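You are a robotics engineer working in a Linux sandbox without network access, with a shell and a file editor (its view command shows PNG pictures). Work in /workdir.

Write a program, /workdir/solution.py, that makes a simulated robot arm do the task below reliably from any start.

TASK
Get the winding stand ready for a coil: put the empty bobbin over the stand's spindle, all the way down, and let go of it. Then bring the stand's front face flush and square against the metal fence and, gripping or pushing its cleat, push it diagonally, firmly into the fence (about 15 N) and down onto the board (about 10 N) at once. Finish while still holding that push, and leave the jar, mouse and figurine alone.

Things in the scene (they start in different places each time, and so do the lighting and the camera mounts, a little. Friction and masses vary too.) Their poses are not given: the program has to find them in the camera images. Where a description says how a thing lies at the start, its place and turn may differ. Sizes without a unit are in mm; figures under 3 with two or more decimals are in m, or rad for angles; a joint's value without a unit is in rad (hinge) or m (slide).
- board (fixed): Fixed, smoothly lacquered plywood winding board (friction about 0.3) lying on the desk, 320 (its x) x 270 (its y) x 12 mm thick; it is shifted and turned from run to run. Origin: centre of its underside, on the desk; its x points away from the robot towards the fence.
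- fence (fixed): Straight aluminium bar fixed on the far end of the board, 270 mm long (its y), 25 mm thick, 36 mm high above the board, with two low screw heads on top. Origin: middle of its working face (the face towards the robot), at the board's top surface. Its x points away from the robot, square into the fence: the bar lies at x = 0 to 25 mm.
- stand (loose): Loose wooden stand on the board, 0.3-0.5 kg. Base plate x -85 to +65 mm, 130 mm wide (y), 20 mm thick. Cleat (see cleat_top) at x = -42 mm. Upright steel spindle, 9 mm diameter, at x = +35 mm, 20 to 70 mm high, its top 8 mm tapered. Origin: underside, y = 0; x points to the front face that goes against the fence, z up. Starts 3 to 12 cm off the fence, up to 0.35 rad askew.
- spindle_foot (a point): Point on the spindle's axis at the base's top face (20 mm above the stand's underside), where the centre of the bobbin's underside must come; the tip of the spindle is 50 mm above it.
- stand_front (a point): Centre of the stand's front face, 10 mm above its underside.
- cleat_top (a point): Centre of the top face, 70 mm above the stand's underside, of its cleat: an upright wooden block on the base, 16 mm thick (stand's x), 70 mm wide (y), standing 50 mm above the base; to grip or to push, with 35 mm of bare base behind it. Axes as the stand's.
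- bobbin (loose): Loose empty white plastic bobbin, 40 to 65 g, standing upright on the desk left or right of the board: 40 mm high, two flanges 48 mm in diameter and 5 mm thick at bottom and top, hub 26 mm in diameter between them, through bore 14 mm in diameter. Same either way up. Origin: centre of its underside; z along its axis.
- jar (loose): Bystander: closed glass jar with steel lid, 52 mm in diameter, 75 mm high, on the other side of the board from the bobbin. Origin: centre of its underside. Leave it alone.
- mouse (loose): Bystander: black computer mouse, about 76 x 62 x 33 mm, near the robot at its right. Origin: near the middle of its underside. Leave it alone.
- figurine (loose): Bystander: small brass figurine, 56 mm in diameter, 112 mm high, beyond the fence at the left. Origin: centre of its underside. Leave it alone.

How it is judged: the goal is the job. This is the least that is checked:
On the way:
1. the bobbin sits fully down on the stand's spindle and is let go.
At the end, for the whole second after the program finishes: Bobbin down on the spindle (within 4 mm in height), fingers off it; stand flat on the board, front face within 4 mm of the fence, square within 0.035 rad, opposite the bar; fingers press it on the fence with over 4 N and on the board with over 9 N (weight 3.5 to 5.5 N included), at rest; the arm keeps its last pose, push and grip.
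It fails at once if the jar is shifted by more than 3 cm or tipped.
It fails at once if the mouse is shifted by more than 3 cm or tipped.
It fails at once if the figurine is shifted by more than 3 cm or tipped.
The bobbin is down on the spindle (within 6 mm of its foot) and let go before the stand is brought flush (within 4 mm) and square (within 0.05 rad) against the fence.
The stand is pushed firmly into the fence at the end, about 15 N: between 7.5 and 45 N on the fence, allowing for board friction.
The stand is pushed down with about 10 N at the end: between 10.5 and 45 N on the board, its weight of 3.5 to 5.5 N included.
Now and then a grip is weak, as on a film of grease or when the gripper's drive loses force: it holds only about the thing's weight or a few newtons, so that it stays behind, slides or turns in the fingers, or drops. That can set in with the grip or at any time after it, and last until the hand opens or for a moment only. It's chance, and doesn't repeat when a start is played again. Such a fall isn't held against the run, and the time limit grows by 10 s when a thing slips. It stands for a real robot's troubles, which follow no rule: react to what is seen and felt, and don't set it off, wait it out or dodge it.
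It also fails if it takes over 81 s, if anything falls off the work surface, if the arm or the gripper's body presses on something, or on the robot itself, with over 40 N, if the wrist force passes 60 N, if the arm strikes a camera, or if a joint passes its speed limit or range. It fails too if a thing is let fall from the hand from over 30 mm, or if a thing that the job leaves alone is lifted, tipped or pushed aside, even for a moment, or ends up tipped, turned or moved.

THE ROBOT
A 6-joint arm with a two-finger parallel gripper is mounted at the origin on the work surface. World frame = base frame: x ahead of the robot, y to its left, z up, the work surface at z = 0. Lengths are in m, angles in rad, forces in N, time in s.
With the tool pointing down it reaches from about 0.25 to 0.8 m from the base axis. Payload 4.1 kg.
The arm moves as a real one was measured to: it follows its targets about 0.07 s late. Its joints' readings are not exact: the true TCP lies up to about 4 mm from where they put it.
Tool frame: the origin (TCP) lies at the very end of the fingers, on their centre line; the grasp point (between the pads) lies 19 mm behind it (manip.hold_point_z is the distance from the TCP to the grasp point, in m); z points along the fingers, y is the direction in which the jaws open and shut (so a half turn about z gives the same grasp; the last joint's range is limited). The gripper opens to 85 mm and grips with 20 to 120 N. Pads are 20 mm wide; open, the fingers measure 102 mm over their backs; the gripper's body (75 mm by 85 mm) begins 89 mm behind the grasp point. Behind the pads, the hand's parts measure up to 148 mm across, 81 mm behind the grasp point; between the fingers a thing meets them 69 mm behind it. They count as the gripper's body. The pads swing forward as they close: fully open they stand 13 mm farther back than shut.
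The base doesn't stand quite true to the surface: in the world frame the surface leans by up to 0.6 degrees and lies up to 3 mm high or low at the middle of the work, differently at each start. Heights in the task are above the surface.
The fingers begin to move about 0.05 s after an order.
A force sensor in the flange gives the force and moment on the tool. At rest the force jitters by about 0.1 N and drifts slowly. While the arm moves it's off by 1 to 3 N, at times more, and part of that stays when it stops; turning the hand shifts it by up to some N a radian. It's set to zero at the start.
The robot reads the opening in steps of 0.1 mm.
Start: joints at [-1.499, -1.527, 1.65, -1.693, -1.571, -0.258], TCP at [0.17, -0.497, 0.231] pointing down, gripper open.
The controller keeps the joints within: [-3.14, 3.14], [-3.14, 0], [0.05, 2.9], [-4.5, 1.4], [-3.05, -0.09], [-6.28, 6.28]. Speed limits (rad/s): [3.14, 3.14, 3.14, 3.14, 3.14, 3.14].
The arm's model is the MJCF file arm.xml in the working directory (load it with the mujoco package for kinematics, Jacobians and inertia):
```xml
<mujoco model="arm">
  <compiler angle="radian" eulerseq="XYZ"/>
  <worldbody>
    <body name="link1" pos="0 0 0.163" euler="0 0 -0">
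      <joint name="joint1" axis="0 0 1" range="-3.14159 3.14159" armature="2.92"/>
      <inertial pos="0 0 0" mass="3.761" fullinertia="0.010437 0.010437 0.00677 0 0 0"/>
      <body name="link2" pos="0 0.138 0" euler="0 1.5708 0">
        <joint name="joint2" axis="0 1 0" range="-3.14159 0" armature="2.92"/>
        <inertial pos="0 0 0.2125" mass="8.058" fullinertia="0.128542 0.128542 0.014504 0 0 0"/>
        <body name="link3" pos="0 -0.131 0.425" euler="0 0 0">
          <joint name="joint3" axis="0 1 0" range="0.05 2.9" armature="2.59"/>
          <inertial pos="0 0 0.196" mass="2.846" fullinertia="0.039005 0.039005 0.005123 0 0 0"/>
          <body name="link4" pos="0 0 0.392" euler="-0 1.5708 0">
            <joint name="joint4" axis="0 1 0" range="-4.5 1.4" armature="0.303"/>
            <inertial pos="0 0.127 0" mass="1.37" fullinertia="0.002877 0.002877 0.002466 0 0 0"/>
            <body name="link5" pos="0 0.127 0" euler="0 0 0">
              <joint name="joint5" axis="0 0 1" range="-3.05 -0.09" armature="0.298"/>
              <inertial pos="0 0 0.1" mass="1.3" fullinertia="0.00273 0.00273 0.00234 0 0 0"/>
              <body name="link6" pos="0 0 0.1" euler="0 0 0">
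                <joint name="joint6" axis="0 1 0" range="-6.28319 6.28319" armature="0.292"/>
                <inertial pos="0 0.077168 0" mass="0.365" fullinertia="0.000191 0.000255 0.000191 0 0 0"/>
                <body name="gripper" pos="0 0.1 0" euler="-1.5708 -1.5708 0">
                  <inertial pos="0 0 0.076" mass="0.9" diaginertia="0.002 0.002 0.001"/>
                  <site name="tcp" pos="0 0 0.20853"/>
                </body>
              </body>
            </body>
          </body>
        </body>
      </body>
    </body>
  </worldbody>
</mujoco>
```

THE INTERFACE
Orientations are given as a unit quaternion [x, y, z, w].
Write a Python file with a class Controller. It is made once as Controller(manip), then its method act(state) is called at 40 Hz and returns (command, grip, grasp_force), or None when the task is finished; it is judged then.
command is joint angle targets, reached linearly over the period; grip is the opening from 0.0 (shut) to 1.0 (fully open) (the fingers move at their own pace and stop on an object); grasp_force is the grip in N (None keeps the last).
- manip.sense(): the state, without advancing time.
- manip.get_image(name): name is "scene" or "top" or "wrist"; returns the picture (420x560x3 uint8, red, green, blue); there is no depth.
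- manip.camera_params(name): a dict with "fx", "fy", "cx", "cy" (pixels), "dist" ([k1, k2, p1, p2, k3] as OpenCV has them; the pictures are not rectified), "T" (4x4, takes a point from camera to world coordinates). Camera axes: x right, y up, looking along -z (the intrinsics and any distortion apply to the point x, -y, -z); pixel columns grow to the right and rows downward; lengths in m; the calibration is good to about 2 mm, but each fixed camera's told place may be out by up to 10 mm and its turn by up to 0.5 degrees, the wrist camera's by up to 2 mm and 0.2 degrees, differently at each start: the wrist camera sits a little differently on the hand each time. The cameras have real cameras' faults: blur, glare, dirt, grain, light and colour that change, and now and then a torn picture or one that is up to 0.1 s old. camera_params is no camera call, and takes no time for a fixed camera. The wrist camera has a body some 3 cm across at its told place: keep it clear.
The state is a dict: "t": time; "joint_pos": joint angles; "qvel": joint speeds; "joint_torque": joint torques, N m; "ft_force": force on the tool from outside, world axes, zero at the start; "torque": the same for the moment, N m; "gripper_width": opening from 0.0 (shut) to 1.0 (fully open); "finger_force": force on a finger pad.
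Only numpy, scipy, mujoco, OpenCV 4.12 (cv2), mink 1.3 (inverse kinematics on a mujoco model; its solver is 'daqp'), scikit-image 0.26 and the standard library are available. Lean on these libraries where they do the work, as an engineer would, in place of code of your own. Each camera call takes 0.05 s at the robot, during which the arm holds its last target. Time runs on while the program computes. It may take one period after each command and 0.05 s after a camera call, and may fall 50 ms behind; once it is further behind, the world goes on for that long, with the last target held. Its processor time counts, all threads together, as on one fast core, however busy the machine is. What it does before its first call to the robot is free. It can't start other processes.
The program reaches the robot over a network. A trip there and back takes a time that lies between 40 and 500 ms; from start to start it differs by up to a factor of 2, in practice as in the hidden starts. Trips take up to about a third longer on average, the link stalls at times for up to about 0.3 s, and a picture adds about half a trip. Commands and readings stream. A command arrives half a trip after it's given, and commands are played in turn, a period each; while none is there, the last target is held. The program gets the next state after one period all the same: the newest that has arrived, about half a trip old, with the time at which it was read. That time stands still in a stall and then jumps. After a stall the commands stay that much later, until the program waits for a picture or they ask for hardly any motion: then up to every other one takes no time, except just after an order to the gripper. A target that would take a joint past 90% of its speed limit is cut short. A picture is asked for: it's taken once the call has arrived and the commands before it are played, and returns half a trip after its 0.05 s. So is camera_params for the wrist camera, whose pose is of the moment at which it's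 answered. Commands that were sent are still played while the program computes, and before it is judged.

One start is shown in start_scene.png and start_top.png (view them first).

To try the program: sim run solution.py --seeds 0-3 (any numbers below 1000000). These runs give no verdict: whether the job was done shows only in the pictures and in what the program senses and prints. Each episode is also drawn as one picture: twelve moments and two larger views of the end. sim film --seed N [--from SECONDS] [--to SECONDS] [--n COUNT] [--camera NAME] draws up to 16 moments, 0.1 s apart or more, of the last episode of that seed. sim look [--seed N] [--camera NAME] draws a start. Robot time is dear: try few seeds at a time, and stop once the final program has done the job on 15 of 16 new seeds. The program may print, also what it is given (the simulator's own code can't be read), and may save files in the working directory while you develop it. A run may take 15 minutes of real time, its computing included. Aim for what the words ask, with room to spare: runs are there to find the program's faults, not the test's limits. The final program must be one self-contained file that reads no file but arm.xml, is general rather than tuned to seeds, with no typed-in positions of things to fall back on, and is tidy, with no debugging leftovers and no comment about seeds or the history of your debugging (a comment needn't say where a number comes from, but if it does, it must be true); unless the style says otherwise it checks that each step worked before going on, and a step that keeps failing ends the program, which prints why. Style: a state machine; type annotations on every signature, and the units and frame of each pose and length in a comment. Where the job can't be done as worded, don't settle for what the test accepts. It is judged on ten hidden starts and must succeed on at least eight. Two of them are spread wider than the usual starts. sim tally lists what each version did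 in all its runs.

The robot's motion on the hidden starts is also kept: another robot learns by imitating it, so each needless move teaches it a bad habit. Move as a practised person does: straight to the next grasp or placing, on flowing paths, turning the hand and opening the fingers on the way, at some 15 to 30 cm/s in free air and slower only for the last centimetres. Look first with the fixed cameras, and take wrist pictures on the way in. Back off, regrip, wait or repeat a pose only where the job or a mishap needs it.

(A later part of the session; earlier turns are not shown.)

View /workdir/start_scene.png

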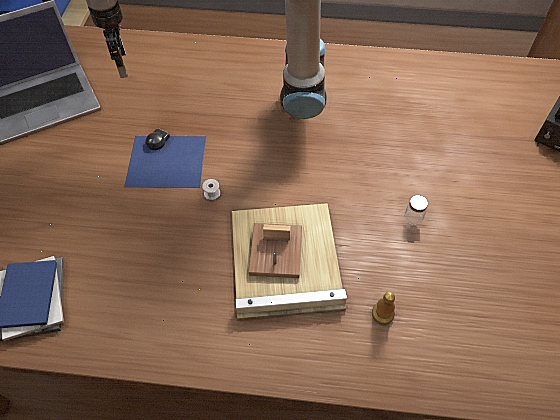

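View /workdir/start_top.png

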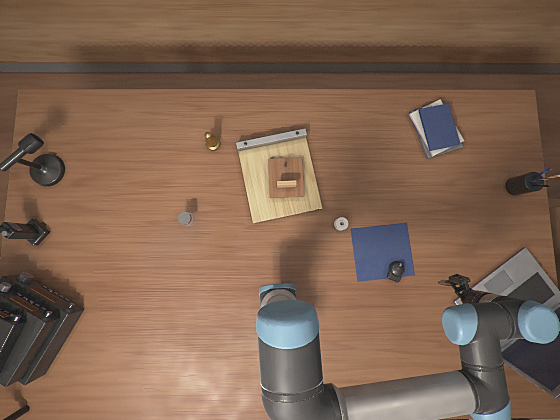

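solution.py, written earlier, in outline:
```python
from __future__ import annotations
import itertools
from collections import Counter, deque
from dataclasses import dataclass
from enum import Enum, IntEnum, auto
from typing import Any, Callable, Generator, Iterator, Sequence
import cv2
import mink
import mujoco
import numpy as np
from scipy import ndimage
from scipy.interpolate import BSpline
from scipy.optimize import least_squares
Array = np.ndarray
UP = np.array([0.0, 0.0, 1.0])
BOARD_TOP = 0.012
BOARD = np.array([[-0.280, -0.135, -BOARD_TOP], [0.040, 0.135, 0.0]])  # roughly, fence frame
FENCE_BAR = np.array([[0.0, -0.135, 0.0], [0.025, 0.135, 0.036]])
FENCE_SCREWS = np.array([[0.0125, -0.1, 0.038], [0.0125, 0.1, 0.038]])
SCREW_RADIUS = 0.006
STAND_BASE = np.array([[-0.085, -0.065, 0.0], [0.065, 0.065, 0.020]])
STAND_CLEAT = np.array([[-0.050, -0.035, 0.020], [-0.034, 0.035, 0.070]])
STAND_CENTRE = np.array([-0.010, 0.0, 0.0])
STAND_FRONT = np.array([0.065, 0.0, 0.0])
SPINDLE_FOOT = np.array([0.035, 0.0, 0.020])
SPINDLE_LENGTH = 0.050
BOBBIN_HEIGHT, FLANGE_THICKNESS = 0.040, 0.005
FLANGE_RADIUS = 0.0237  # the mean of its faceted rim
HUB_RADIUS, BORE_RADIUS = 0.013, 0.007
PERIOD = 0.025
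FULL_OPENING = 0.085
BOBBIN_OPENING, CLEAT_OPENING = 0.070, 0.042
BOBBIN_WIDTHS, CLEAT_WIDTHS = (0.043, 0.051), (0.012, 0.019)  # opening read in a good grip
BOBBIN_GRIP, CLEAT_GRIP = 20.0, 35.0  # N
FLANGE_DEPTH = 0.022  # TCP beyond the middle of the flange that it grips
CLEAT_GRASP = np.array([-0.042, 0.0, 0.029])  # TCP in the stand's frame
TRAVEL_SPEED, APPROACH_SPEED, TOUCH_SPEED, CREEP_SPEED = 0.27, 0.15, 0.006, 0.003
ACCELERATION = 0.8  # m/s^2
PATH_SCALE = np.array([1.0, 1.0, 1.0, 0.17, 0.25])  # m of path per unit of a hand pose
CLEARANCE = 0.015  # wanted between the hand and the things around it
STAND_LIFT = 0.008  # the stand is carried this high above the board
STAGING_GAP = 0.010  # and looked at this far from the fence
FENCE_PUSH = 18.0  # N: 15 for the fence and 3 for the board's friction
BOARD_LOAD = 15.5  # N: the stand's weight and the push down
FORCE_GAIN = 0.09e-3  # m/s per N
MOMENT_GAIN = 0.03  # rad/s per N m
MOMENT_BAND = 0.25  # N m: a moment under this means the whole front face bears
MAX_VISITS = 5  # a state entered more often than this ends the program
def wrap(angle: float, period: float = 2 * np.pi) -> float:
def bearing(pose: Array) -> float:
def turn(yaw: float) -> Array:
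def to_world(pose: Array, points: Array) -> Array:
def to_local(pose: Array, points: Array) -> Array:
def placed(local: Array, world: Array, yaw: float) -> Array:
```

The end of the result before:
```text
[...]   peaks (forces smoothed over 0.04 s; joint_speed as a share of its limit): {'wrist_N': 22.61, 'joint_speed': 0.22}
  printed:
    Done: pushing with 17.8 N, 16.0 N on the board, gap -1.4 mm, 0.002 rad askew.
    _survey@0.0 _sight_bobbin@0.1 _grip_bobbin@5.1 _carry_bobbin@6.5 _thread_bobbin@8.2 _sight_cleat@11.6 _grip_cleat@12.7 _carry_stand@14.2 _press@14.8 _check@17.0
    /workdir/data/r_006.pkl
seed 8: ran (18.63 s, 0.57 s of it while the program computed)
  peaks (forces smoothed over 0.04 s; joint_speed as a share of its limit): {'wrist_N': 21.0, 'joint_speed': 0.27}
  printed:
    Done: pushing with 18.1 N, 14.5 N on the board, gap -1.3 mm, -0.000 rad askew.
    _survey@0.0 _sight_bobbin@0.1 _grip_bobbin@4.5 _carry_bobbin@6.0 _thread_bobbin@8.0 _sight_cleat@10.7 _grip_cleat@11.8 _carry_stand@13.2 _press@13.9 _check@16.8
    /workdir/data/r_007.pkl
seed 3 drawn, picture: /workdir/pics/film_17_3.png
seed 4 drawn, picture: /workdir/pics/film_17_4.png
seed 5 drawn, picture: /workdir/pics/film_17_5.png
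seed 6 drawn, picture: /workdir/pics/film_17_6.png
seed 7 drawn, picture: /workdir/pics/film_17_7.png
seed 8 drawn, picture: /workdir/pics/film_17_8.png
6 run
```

```bash
cd /workdir; python dev/view.py 5,3 press 6;  python dev/view.py 2,3,4,5,6,7 | grep -v "^. [01] "
```

View /workdir/pics/w.png

```text
5 0 fence_model [658.14 -44.9   12.  ] -0.069 1.00
5 0 stand_model [477.74 -62.38  12.  ] -1.714 0.96
5 1 fence_model [666.32 -42.85  12.  ] -0.061 1.00
5 1 stand_model [476.88 -62.32  12.  ] -1.707 1.00
5 2 bobbin_model [ 445.85 -223.13    1.19] -0.000 0.98
5 3 bobbin_model [471.71 -96.94 108.68] 0.000 0.74
5 3 stand_model [477.12 -63.83  15.13] -1.702 0.98
5 4 stand_model [477.66 -63.25  14.4 ] -1.705 0.80
5 4 bobbin_model [473.81 -99.24  33.39] 0.000 0.97
5 5 stand_model [586.37 -61.03  19.26] -0.059 0.90
5 5 fence_model [662.7  -46.49  15.12] -0.066 0.93
5 6 stand_model [597.53 -61.52  14.41] -0.068 0.90
5 6 fence_model [663.18 -46.27  14.41] -0.067 0.93
_press 13.23 [543.91 -57.58  50.13] 1.506 [-1.36  0.72 -0.1 ] [-3.67 -6.25 -4.18] [ 3.38 -4.56  0.39] 14.3 42.5
_press 13.59 [543.95 -57.58  50.11] 1.506 [-0.39  0.1  -0.38] [-4.57 -6.03 -4.28] [-0.  0.  0.] 14.3 42.5
_press 13.74 [546.96 -57.51  49.33] 1.503 [-3.32  0.08  0.36] [-4.58 -6.23 -4.36] [ 0.08 -0.2   0.02] 14.3 42.5
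_press 13.89 [551.15 -57.42  48.25] 1.500 [-4.84  0.02  0.8 ] [-4.17 -6.38 -4.11] [0.06 0.26 0.01] 14.3 42.5
_press 14.05 [552.22 -57.41  47.91] 1.499 [-1.57  0.1  -0.04] [-4.23 -6.14 -4.5 ] [-0.01 -0.39  0.01] 14.3 42.5
_press 14.19 [552.67 -57.44  47.46] 1.499 [-0.82  0.14  0.02] [-4.68 -5.84 -4.38] [0.02 0.08 0.01] 14.3 42.5
_press 14.34 [553.12 -57.47  47.01] 1.499 [-0.84  0.14  0.06] [-4.31 -5.77 -3.87] [ 0.1  -0.02 -0.01] 14.3 42.5
_press 14.49 [553.57 -57.5   46.56] 1.499 [-0.82  0.14  0.08] [-4.25 -6.   -3.69] [ 0.01  0.07 -0.02] 14.3 42.5
_press 14.59 [553.87 -57.51  46.26] 1.499 [-0.8   0.14  0.11] [-4.48 -5.62 -3.33] [ 0.06  0.89 -0.03] 14.3 42.6
_press 14.59 [553.87 -57.51  46.26] 1.499 [-0.8   0.14  0.11] [-4.48 -5.62 -3.33] [ 0.    0.9  -0.05] 14.3 42.6
_press 14.94 [554.24 -57.54  45.89] 1.499 [-0.72  0.08  0.18] [-4.8  -5.72 -2.73] [ 0.44  1.51 -0.01] 14.3 42.7
_press 15.09 [554.69 -57.57  45.44] 1.499 [-0.99  0.11  0.51] [-4.79 -6.08 -1.93] [ 0.53  2.04 -0.03] 14.3 42.7
_press 15.24 [555.14 -57.6   44.99] 1.499 [-0.94  0.09  0.64] [-5.79 -5.68  1.41] [ 0.82  4.08 -0.06] 14.3 43.1
_press 15.40 [555.59 -57.63  44.9 ] 1.499 [-0.93 -0.08  0.65] [-12.14  -5.41  10.87] [ 5.84 12.66  0.06] 14.3 44.2
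_press 15.54 [555.8  -57.64  44.93] 1.499 [-0.92 -0.18  0.59] [-19.59  -5.05  18.91] [13.35 21.65  0.19] 14.3 45.1
_press 15.69 [555.81 -57.64  45.05] 1.499 [-0.84 -0.19  0.47] [-25.14  -4.57  22.95] [19.69 26.39  0.18] 14.3 45.6
_press 15.84 [555.78 -57.64  45.19] 1.499 [-0.83 -0.17  0.33] [-23.7   -4.59  19.3 ] [19.73 24.36  0.19] 14.3 45.3
_press 15.99 [555.77 -57.64  45.29] 1.499 [-0.81 -0.19  0.28] [-22.06  -5.2   16.66] [17.96 21.64  0.23] 14.3 44.9
_press 16.14 [555.78 -57.64  45.36] 1.499 [-0.85 -0.19  0.22] [-20.95  -5.41  14.97] [16.78 19.66  0.26] 14.3 44.7
_press 16.29 [555.8  -57.65  45.41] 1.499 [-0.87 -0.16  0.18] [-20.8   -5.42  14.33] [16.43 18.76  0.26] 14.3 44.6
_press 16.45 [555.82 -57.66  45.44] 1.499 [-0.9  -0.17  0.14] [-20.72  -5.77  13.92] [16.27 18.08  0.29] 14.3 44.5
_press 16.60 [555.84 -57.67  45.48] 1.499 [-0.92 -0.15  0.12] [-20.52  -5.48  13.24] [16.02 17.77  0.26] 14.3 44.5
_press 16.74 [555.87 -57.69  45.5 ] 1.499 [-0.95 -0.15  0.09] [-20.94  -5.79  13.34] [16.15 17.41  0.28] 14.3 44.4
_press 16.89 [555.89 -57.69  45.53] 1.499 [-0.97 -0.13  0.07] [-20.46  -5.47  12.92] [16.17 17.22  0.25] 14.3 44.4
_press 17.04 [555.91 -57.69  45.55] 1.499 [-0.99 -0.13  0.05] [-21.09  -5.54  12.74] [16.41 16.97  0.24] 14.3 44.4
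_press 17.05 [555.92 -57.69  45.55] 1.499 [-0.99 -0.13  0.05] [-20.96  -5.32  12.95] [16.46 17.19  0.22] 14.3 44.4
_press 17.34 [555.94 -57.7   45.57] 1.499 [-1.01 -0.14  0.04] [-21.06  -5.57  12.72] [16.57 16.79  0.24] 14.3 44.4
_press 17.49 [555.96 -57.7   45.59] 1.499 [-1.02 -0.12  0.03] [-20.79  -5.41  12.25] [16.48 16.5   0.25] 14.3 44.3
_press 17.64 [555.97 -57.7   45.6 ] 1.499 [-1.05 -0.11  0.  ] [-21.44  -5.55  12.49] [16.77 16.52  0.23] 14.3 44.3
_press 17.79 [555.99 -57.7   45.61] 1.499 [-1.07 -0.1  -0.01] [-21.32  -5.52  12.17] [16.77 16.51  0.26] 14.3 44.3
_press 17.94 [556.01 -57.7   45.63] 1.499 [-1.08 -0.12 -0.02] [-21.68  -5.78  11.81] [16.83 16.35  0.26] 14.3 44.3
_press 18.09 [556.02 -57.71  45.64] 1.499 [-1.08 -0.13 -0.02] [-21.89  -5.37  12.06] [17.02 16.37  0.25] 14.3 44.3
3 0 fence_model [665.7  -44.75  12.  ] -0.128 1.00
3 0 stand_model [523.48   2.48  12.  ] 2.552 0.91
3 1 fence_model [668.69 -52.74  12.  ] -0.112 1.00
3 1 stand_model [521.1    1.63  12.  ] 2.570 1.00
3 2 bobbin_model [ 437.92 -247.19   -3.94] 0.000 0.93
3 3 bobbin_model [492.1   20.3  103.98] 0.000 0.84
3 3 stand_model [528.69   5.97   9.27] 2.562 0.98
3 4 stand_model [528.5    6.12   8.41] 2.559 0.91
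3 4 bobbin_model [500.05  25.58  27.02] -0.000 0.96
3 5 stand_model [601.73  -6.37  15.11] -0.118 0.88
3 5 fence_model [673.48 -41.94   9.28] -0.123 1.00
3 6 stand_model [611.67  -7.11  10.09] -0.116 0.79
3 6 fence_model [672.69 -44.06  10.09] -0.121 0.96
_press 15.46 [560.89  -2.29  44.27] -1.691 [-1.52 -0.42 -0.2 ] [ 0.87 -0.23 -3.81] [-1.39 -4.13 -0.04] 14.7 37.5
_press 15.85 [560.89  -2.29  44.27] -1.691 [-0.3   0.06 -0.36] [ 1.38 -0.33 -3.71] [-1.29 -3.79 -0.03] 14.7 37.5
_press 16.00 [563.1   -2.43  43.28] -1.692 [-2.51  0.22  0.64] [ 1.03 -0.31 -3.74] [0.09 0.02 0.  ] 14.7 37.5
_press 16.15 [567.18  -2.7   41.45] -1.694 [-5.4   0.41  1.97] [ 0.82 -0.77 -3.31] [0.4  0.36 0.01] 14.7 37.5
_press 16.30 [569.44  -2.85  40.44] -1.696 [-3.77  0.3   1.23] [ 1.71 -0.18 -3.49] [-0.26 -0.16  0.01] 14.7 37.5
_press 16.45 [569.74  -2.89  40.14] -1.696 [-0.91  0.13  0.02] [ 1.93 -0.17 -3.46] [-0.45 -0.    0.  ] 14.7 37.6
_press 16.60 [570.18  -2.94  39.69] -1.696 [-0.83  0.15  0.27] [ 1.54 -0.26 -2.67] [-0.28  0.86  0.  ] 14.7 37.7
_press 16.75 [570.63  -3.    39.24] -1.696 [-0.76  0.14  0.37] [ 0.55 -0.21 -1.49] [0.48 1.85 0.01] 14.7 37.8
_press 16.91 [571.03  -3.05  38.84] -1.696 [-1.01  0.01  0.28] [-5.91 -1.21  2.59] [5.25 5.35 0.3 ] 14.7 38.3
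_press 17.05 [571.14  -3.15  38.74] -1.695 [-1.08  0.08 -0.04] [-11.56  -1.56   5.89] [11.36  9.01  0.5 ] 14.7 38.6
_press 17.20 [571.19  -3.29  38.67] -1.693 [-1.14  0.17 -0.18] [-14.39  -1.22   7.64] [14.88 11.38  0.53] 14.7 38.6
_press 17.35 [571.2   -3.41  38.62] -1.692 [-1.16  0.2  -0.21] [-15.13  -0.75   7.83] [16.02 11.71  0.46] 14.7 38.6
_press 17.51 [571.22  -3.49  38.57] -1.692 [-1.18  0.23 -0.21] [-15.08  -0.29   8.19] [16.52 11.98  0.36] 14.7 38.6
_press 17.65 [571.23  -3.52  38.52] -1.691 [-1.2   0.21 -0.21] [-16.28   0.37   8.39] [17.01 12.03  0.28] 14.7 38.6
_press 17.80 [571.24  -3.52  38.48] -1.691 [-1.2   0.2  -0.18] [-16.52   0.3    9.02] [17.52 12.63  0.23] 14.7 38.6
_press 17.95 [571.24  -3.52  38.44] -1.691 [-1.22  0.18 -0.2 ] [-16.57   0.27   9.51] [17.96 12.88  0.25] 14.7 38.5
_press 18.09 [571.24  -3.53  38.41] -1.691 [-1.22  0.19 -0.2 ] [-16.84   0.02   9.89] [18.08 13.36  0.26] 14.7 38.5
_press 18.25 [571.23  -3.54  38.39] -1.691 [-1.21  0.19 -0.19] [-17.23   0.22   9.57] [18.52 13.54  0.27] 14.7 38.5
_press 18.39 [571.22  -3.54  38.36] -1.691 [-1.21  0.19 -0.18] [-17.66   0.33  10.05] [18.72 13.85  0.25] 14.7 38.5
_press 18.56 [571.21  -3.54  38.34] -1.691 [-1.2   0.18 -0.18] [-17.15   0.54  10.17] [18.58 13.93  0.25] 14.7 38.4
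_press 18.70 [571.2   -3.54  38.32] -1.691 [-1.2   0.19 -0.18] [-17.55   0.86  10.36] [18.89 14.11  0.24] 14.7 38.4
_press 18.86 [571.19  -3.54  38.3 ] -1.691 [-1.2   0.19 -0.17] [-17.64   0.47  10.38] [19.04 14.08  0.25] 14.7 38.4
_press 19.00 [571.18  -3.54  38.28] -1.691 [-1.19  0.19 -0.16] [-17.64   0.25  10.5 ] [18.78 14.11  0.26] 14.7 38.4
_press 19.14 [571.17  -3.54  38.27] -1.691 [-1.18  0.2  -0.15] [-17.49   0.46  10.59] [18.83 14.27  0.25] 14.7 38.4
_press 19.30 [571.15  -3.54  38.25] -1.691 [-1.18  0.18 -0.15] [-17.63   0.62  10.59] [18.89 14.17  0.25] 14.7 38.4
_press 19.45 [571.14  -3.54  38.23] -1.691 [-1.14  0.19 -0.12] [-17.59   0.9   10.91] [18.88 14.59  0.24] 14.7 38.4
2 2 bobbin_model [413.26 355.03  -1.89] 0.000 0.94
2 3 bobbin_model [542.78  45.86 106.03] 0.000 0.82
2 3 stand_model [551.58  14.2   10.36] 1.783 0.86
2 4 stand_model [551.64  13.45  12.27] 1.779 0.83
2 4 bobbin_model [545.43  48.12  28.9 ] 0.000 0.96
2 5 stand_model [608.56   7.25  15.46] 0.040 0.70
2 5 fence_model [684.77  31.82  10.37] 0.046 0.98
2 6 stand_model [619.51   3.97  13.33] 0.054 0.63
2 6 fence_model [682.25  31.91  13.33] 0.051 0.90
3 2 bobbin_model [ 437.92 -247.19   -3.94] 0.000 0.93
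3 3 bobbin_model [492.1   20.3  103.98] 0.000 0.84
3 3 stand_model [528.69   5.97   9.27] 2.562 0.98
3 4 stand_model [528.5    6.12   8.41] 2.559 0.91
3 4 bobbin_model [500.05  25.58  27.02] -0.000 0.96
3 5 stand_model [601.73  -6.37  15.11] -0.118 0.88
3 5 fence_model [673.48 -41.94   9.28] -0.123 1.00
3 6 stand_model [611.67  -7.11  10.09] -0.116 0.79
3 6 fence_model [672.69 -44.06  10.09] -0.121 0.96
4 2 bobbin_model [587.83 331.9   -0.31] -0.000 0.97
4 3 bobbin_model [456.52 -72.67 109.12] 0.000 0.90
4 3 stand_model [502.23 -92.1   12.18] 2.636 0.96
4 4 stand_model [501.43 -91.96  11.4 ] 2.632 0.92
4 4 bobbin_model [470.72 -76.5   29.02] 0.000 1.00
4 5 stand_model [ 593.37 -111.42   17.73] -0.233 0.91
4 5 fence_model [675.58 -93.33  12.19] -0.234 0.95
4 6 stand_model [ 603.94 -114.19   14.27] -0.233 0.87
4 6 fence_model [674.05 -92.92  14.27] -0.231 0.89
5 2 bobbin_model [ 445.85 -223.13    1.19] -0.000 0.98
5 3 bobbin_model [471.71 -96.94 108.68] 0.000 0.74
5 3 stand_model [477.12 -63.83  15.13] -1.702 0.98
5 4 stand_model [477.66 -63.25  14.4 ] -1.705 0.80
5 4 bobbin_model [473.81 -99.24  33.39] 0.000 0.97
5 5 stand_model [586.37 -61.03  19.26] -0.059 0.90
5 5 fence_model [662.7  -46.49  15.12] -0.066 0.93
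5 6 stand_model [597.53 -61.52  14.41] -0.068 0.90
5 6 fence_model [663.18 -46.27  14.41] -0.067 0.93
6 2 bobbin_model [509.33 241.21   2.12] -0.000 0.97
6 3 bobbin_model [556.73  -1.34 106.47] -0.000 0.65
6 3 bobbin_model [556.18  -2.32 103.43] -0.000 0.68
6 3 bobbin_model [555.29  -3.42  99.88] -0.000 0.59
6 3 bobbin_model [557.51   0.59 113.17] -0.000 0.59
6 3 stand_model [531.69  -0.31  13.51] -0.178 0.97
6 4 stand_model [531.95  -0.03  12.83] -0.180 0.91
6 4 bobbin_model [567.51  -4.67  33.41] 0.000 0.99
6 5 stand_model [571.74  -5.73  19.73] -0.151 0.88
6 5 fence_model [642.64 -41.01  13.51] -0.148 0.75
6 6 stand_model [582.08  -7.32  15.48] -0.149 0.73
6 6 fence_model [641.31 -40.81  15.47] -0.151 0.79
7 2 bobbin_model [359.11 270.86   0.29] -0.000 0.96
7 3 bobbin_model [615.43  39.75 107.14] 0.000 0.76
7 3 stand_model [579.03  36.69  11.3 ] 0.258 0.98
7 4 stand_model [578.32  36.36  10.51] 0.260 0.89
7 4 bobbin_model [613.52  44.16  33.08] -0.000 0.98
7 5 stand_model [640.16  46.21  16.63] 0.157 0.93
7 5 fence_model [718.97  23.93  11.31] 0.160 1.00
7 6 stand_model [650.01  47.37  12.35] 0.160 0.86
7 6 fence_model [718.22  24.88  12.35] 0.160 1.00
```

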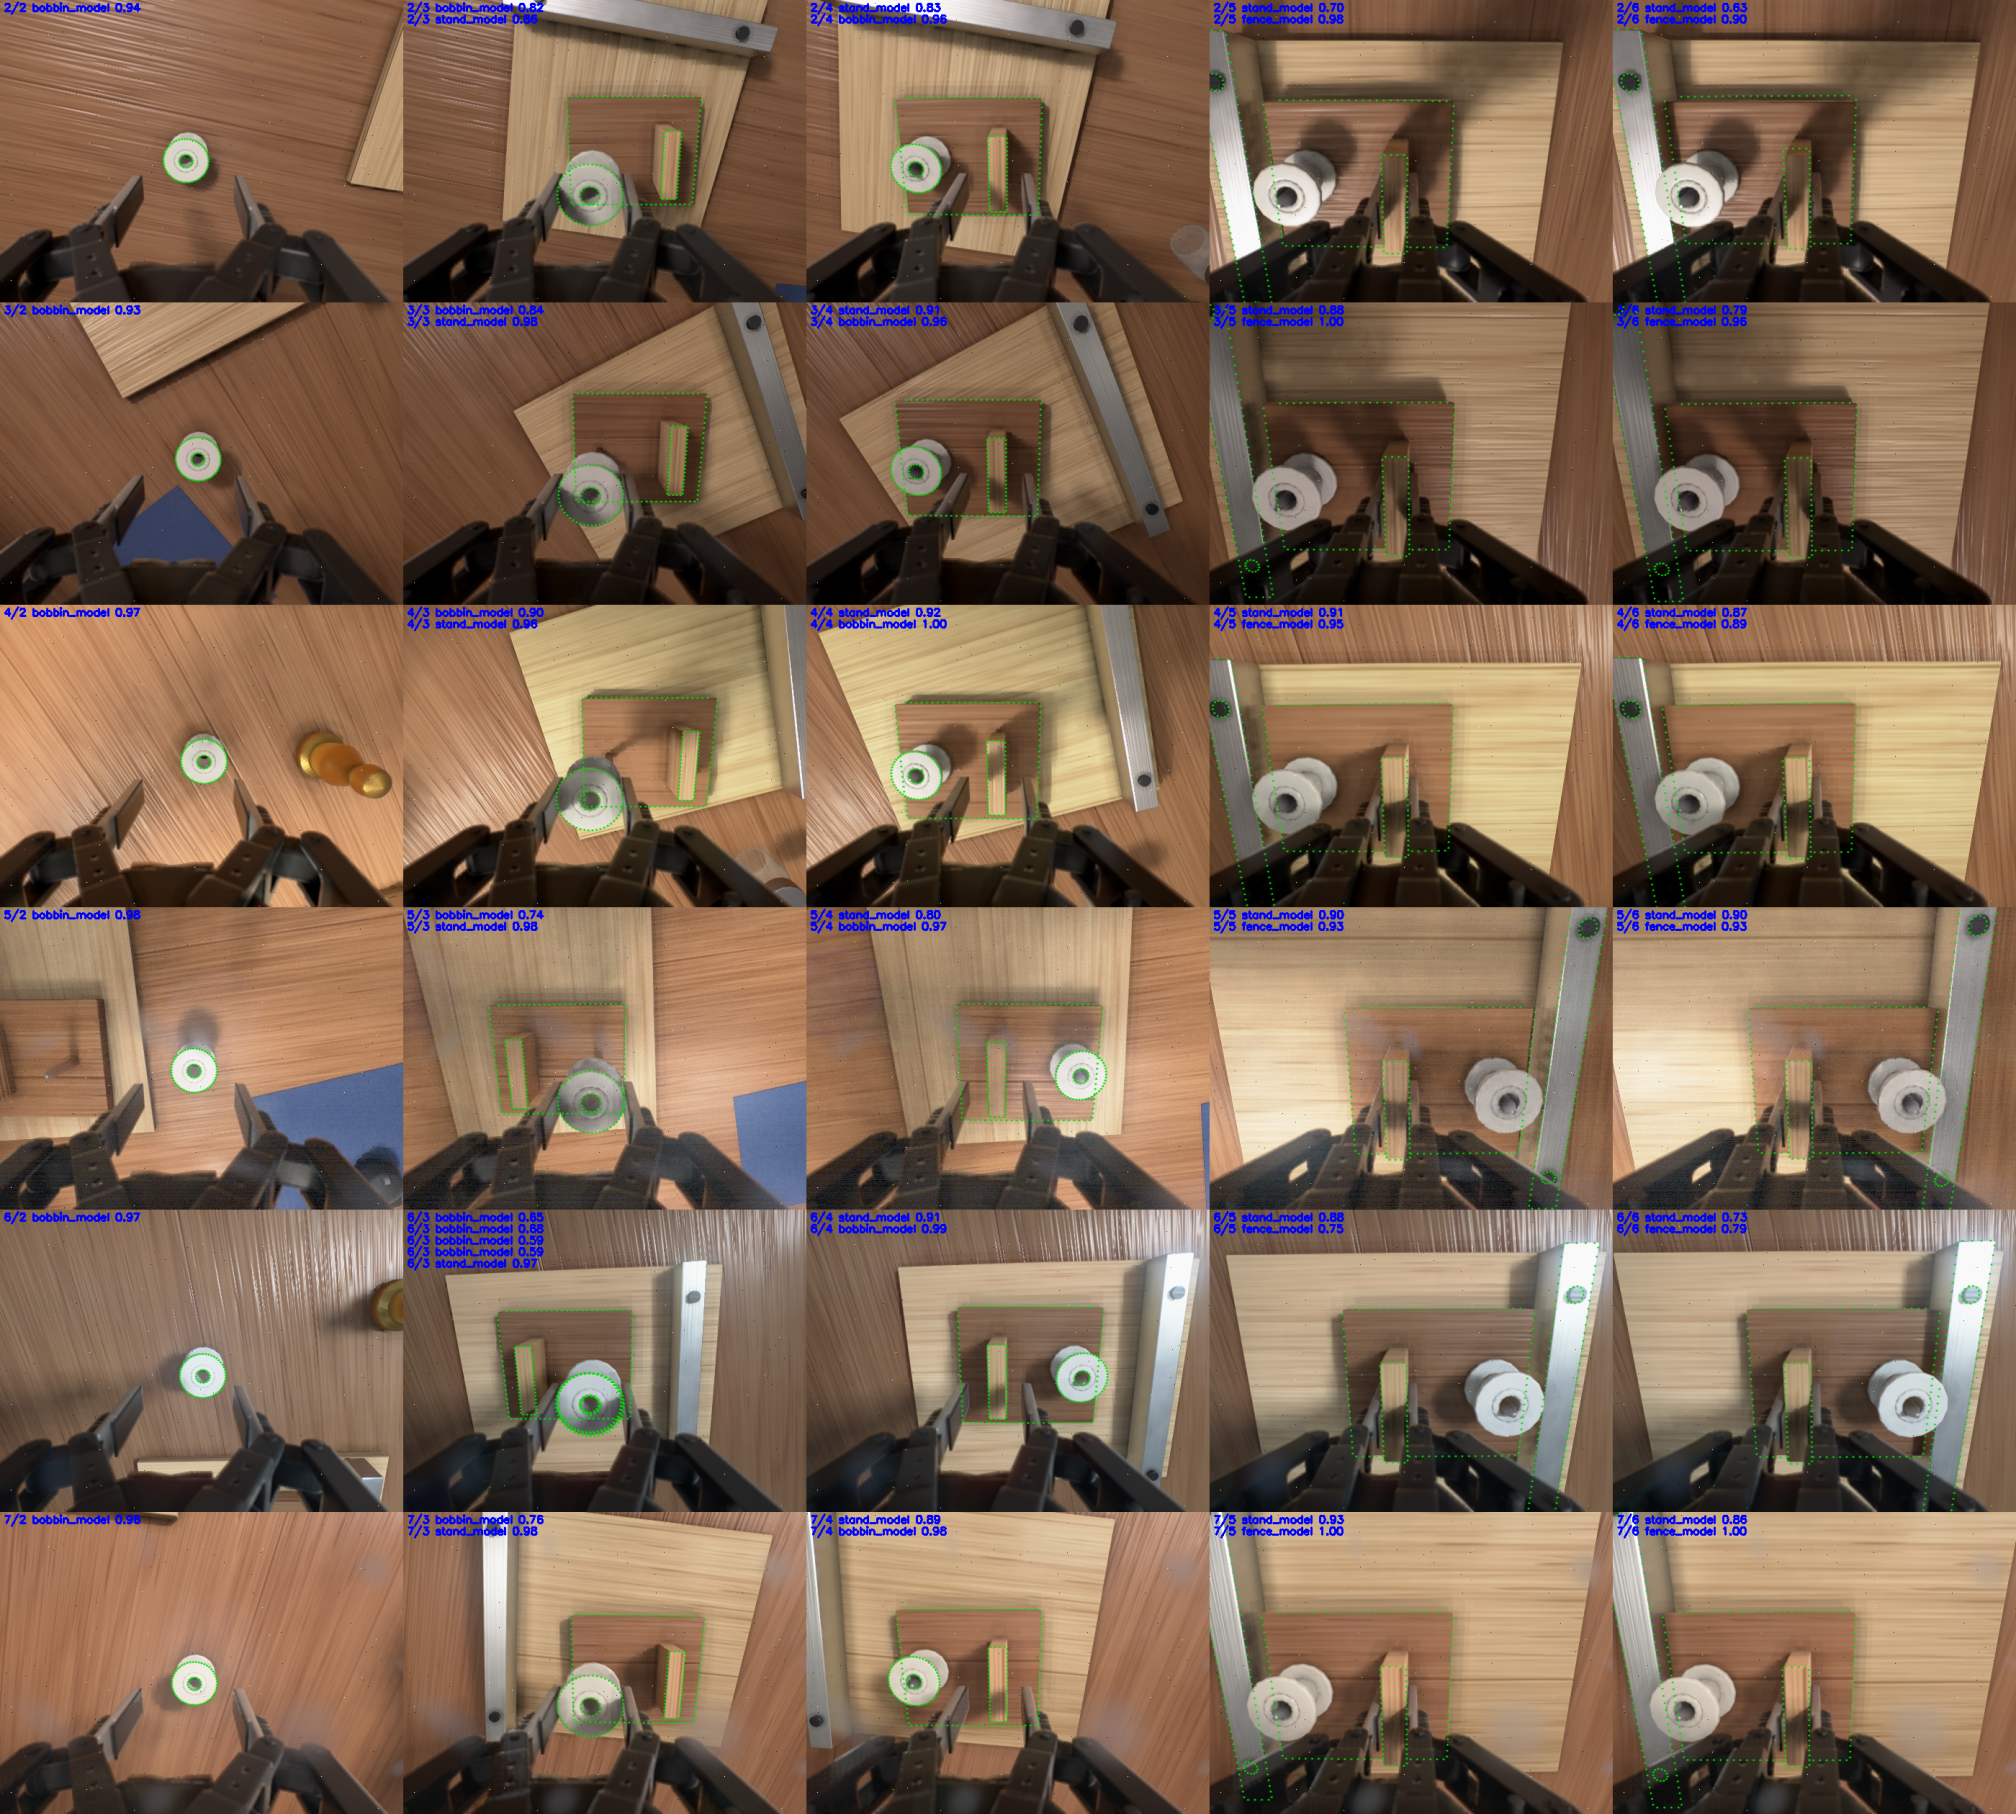

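```bash
cd /workdir; cat > dev/t3.py <<'E'
import sys,pickle,glob; sys.path.insert(0,'.')
import solution as S
from solution import *
np.set_printoptions(precision=2,suppress=True,linewidth=220)
D=[pickle.load(open(f,'rb')) for f in sorted(glob.glob('data/r_*.pkl'))]
def mk(pics,rec):
    k,n,g,r,sh,eye,cl,dbt=rec; p=Picture(*pics[k]); p.eye=eye; p.clear=np.unpackbits(cl).reshape(420,560); return p
for w in ([-2,2.5,0],[-2.5,2.5,0],[-2.5,2.7,0],[-1,2,0],[-2,3,-.8]):
    S.CUE_WEIGHTS[3]=w; rows=[]
    for log,pics,fits in D:
        st=[f for f in fits if f[1]=='stand_model' and f[0]>1][:4]; R=[locate(mk(pics,f),stand_model,f[3],.01,.08,f[7][2]) for f in st]
        T=[np.linalg.inv(pics[f[0]][2])@np.r_[r[0][:3],1] for f,r in zip(st,R)]
        rows.append([*[r[1] for r in R],*(1e3*(R[1][0]-R[0][0])[:3]),*(1e3*(T[3]-T[2])[:3])])
    rows=np.array(rows); print(w,'share',rows[:,:4].mean(0),rows[:,:4].min(0),'rms',np.sqrt((rows[:,4:]**2).mean(0)),np.abs(rows[:,4:]).max(0))
for cue in (Cue.BLUE,Cue.GREY):
    def m(eye,sp): return np.vstack([rim((0,0,.04),FLANGE_RADIUS,-1,cue,sp),rim((0,0,.04),BORE_RADIUS,1,Cue.BLUE,sp)])
    print(cue)
    for log,pics,fits in D:
        f=[f for f in fits if f[1]=='bobbin_model' and f[0]==3][0]; L=[l for l in log if 'thread' in l[0]]; h=L[0][2]
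        r,sh=locate(mk(pics,f),m,np.r_[h[:3]-.018*UP,0],.012); stand=[f for f in fits if f[1]=='stand_model' and f[0]==3][0][3]
        z0=L[5][1]['ft_force'][2]; c=[l[3][2,3] for l in L[10:] if l[1]['ft_force'][2]-z0>2.5]
        print('  ',to_local(h,r[:3])*1e3,'%.2f'%sh,'pred-contact %.1f'%(1e3*(h[2]+stand[2]+.02-r[2]-c[0])) if c else None)
E
python dev/t3.py
```

```text
[-2, 2.5, 0] share [0.96 0.89 0.88 0.8 ] [0.85 0.8  0.65 0.62] rms [0.46 0.48 1.   4.2  2.98 1.78] [ 0.79  0.74  2.12 11.77  8.34  2.69]
[-2.5, 2.5, 0] share [0.96 0.88 0.91 0.83] [0.84 0.78 0.86 0.75] rms [0.52 0.38 0.54 0.48 0.31 1.71] [1.09 0.61 0.74 0.94 0.54 2.83]
[-2.5, 2.7, 0] share [0.96 0.89 0.9  0.84] [0.89 0.8  0.86 0.73] rms [0.54 0.41 0.7  0.52 0.36 1.87] [1.1  0.68 1.48 1.02 0.63 3.12]
[-1, 2, 0] share [0.92 0.84 0.83 0.78] [0.79 0.78 0.5  0.66] rms [1.33 0.54 1.2  6.99 2.93 1.82] [ 3.64  1.07  2.78 19.73  8.25  2.69]
[-2, 3, -0.8] share [0.96 0.89 0.89 0.79] [0.92 0.8  0.86 0.69] rms [0.51 0.42 0.71 0.52 0.4  1.13] [1.04 0.65 1.61 1.   0.67 2.13]
1
   [  0.1   -0.02 -13.82] 0.96 pred-contact 0.2
   [  0.7    1.8  -14.17] 0.92 pred-contact 0.9
   [ -1.74   0.7  -18.97] 0.82 pred-contact 2.9
   [ -1.3    0.25 -21.02] 0.84 pred-contact 4.1
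   [ -0.35   0.73 -15.88] 0.90 pred-contact -0.5
   [ -0.73  -0.03 -16.32] 0.74 pred-contact 2.4
   [ -0.95   0.71 -18.53] 0.65 None
   [ -0.76   0.17 -17.86] 0.76 pred-contact 1.4
2
   [  0.04   0.   -13.89] 0.93 pred-contact 0.3
   [  0.62   1.73 -13.78] 0.76 pred-contact 0.5
   [ -2.23   0.43 -19.56] 0.72 pred-contact 3.5
   [ -0.25  -0.05 -17.88] 0.80 pred-contact 0.9
   [ -1.34   0.57 -17.28] 0.97 pred-contact 0.9
   [ -0.81  -0.13 -16.69] 0.96 pred-contact 2.7
   [ -0.59   1.04 -17.03] 0.69 None
   [ -0.82   0.85 -17.79] 0.82 pred-contact 1.3
```

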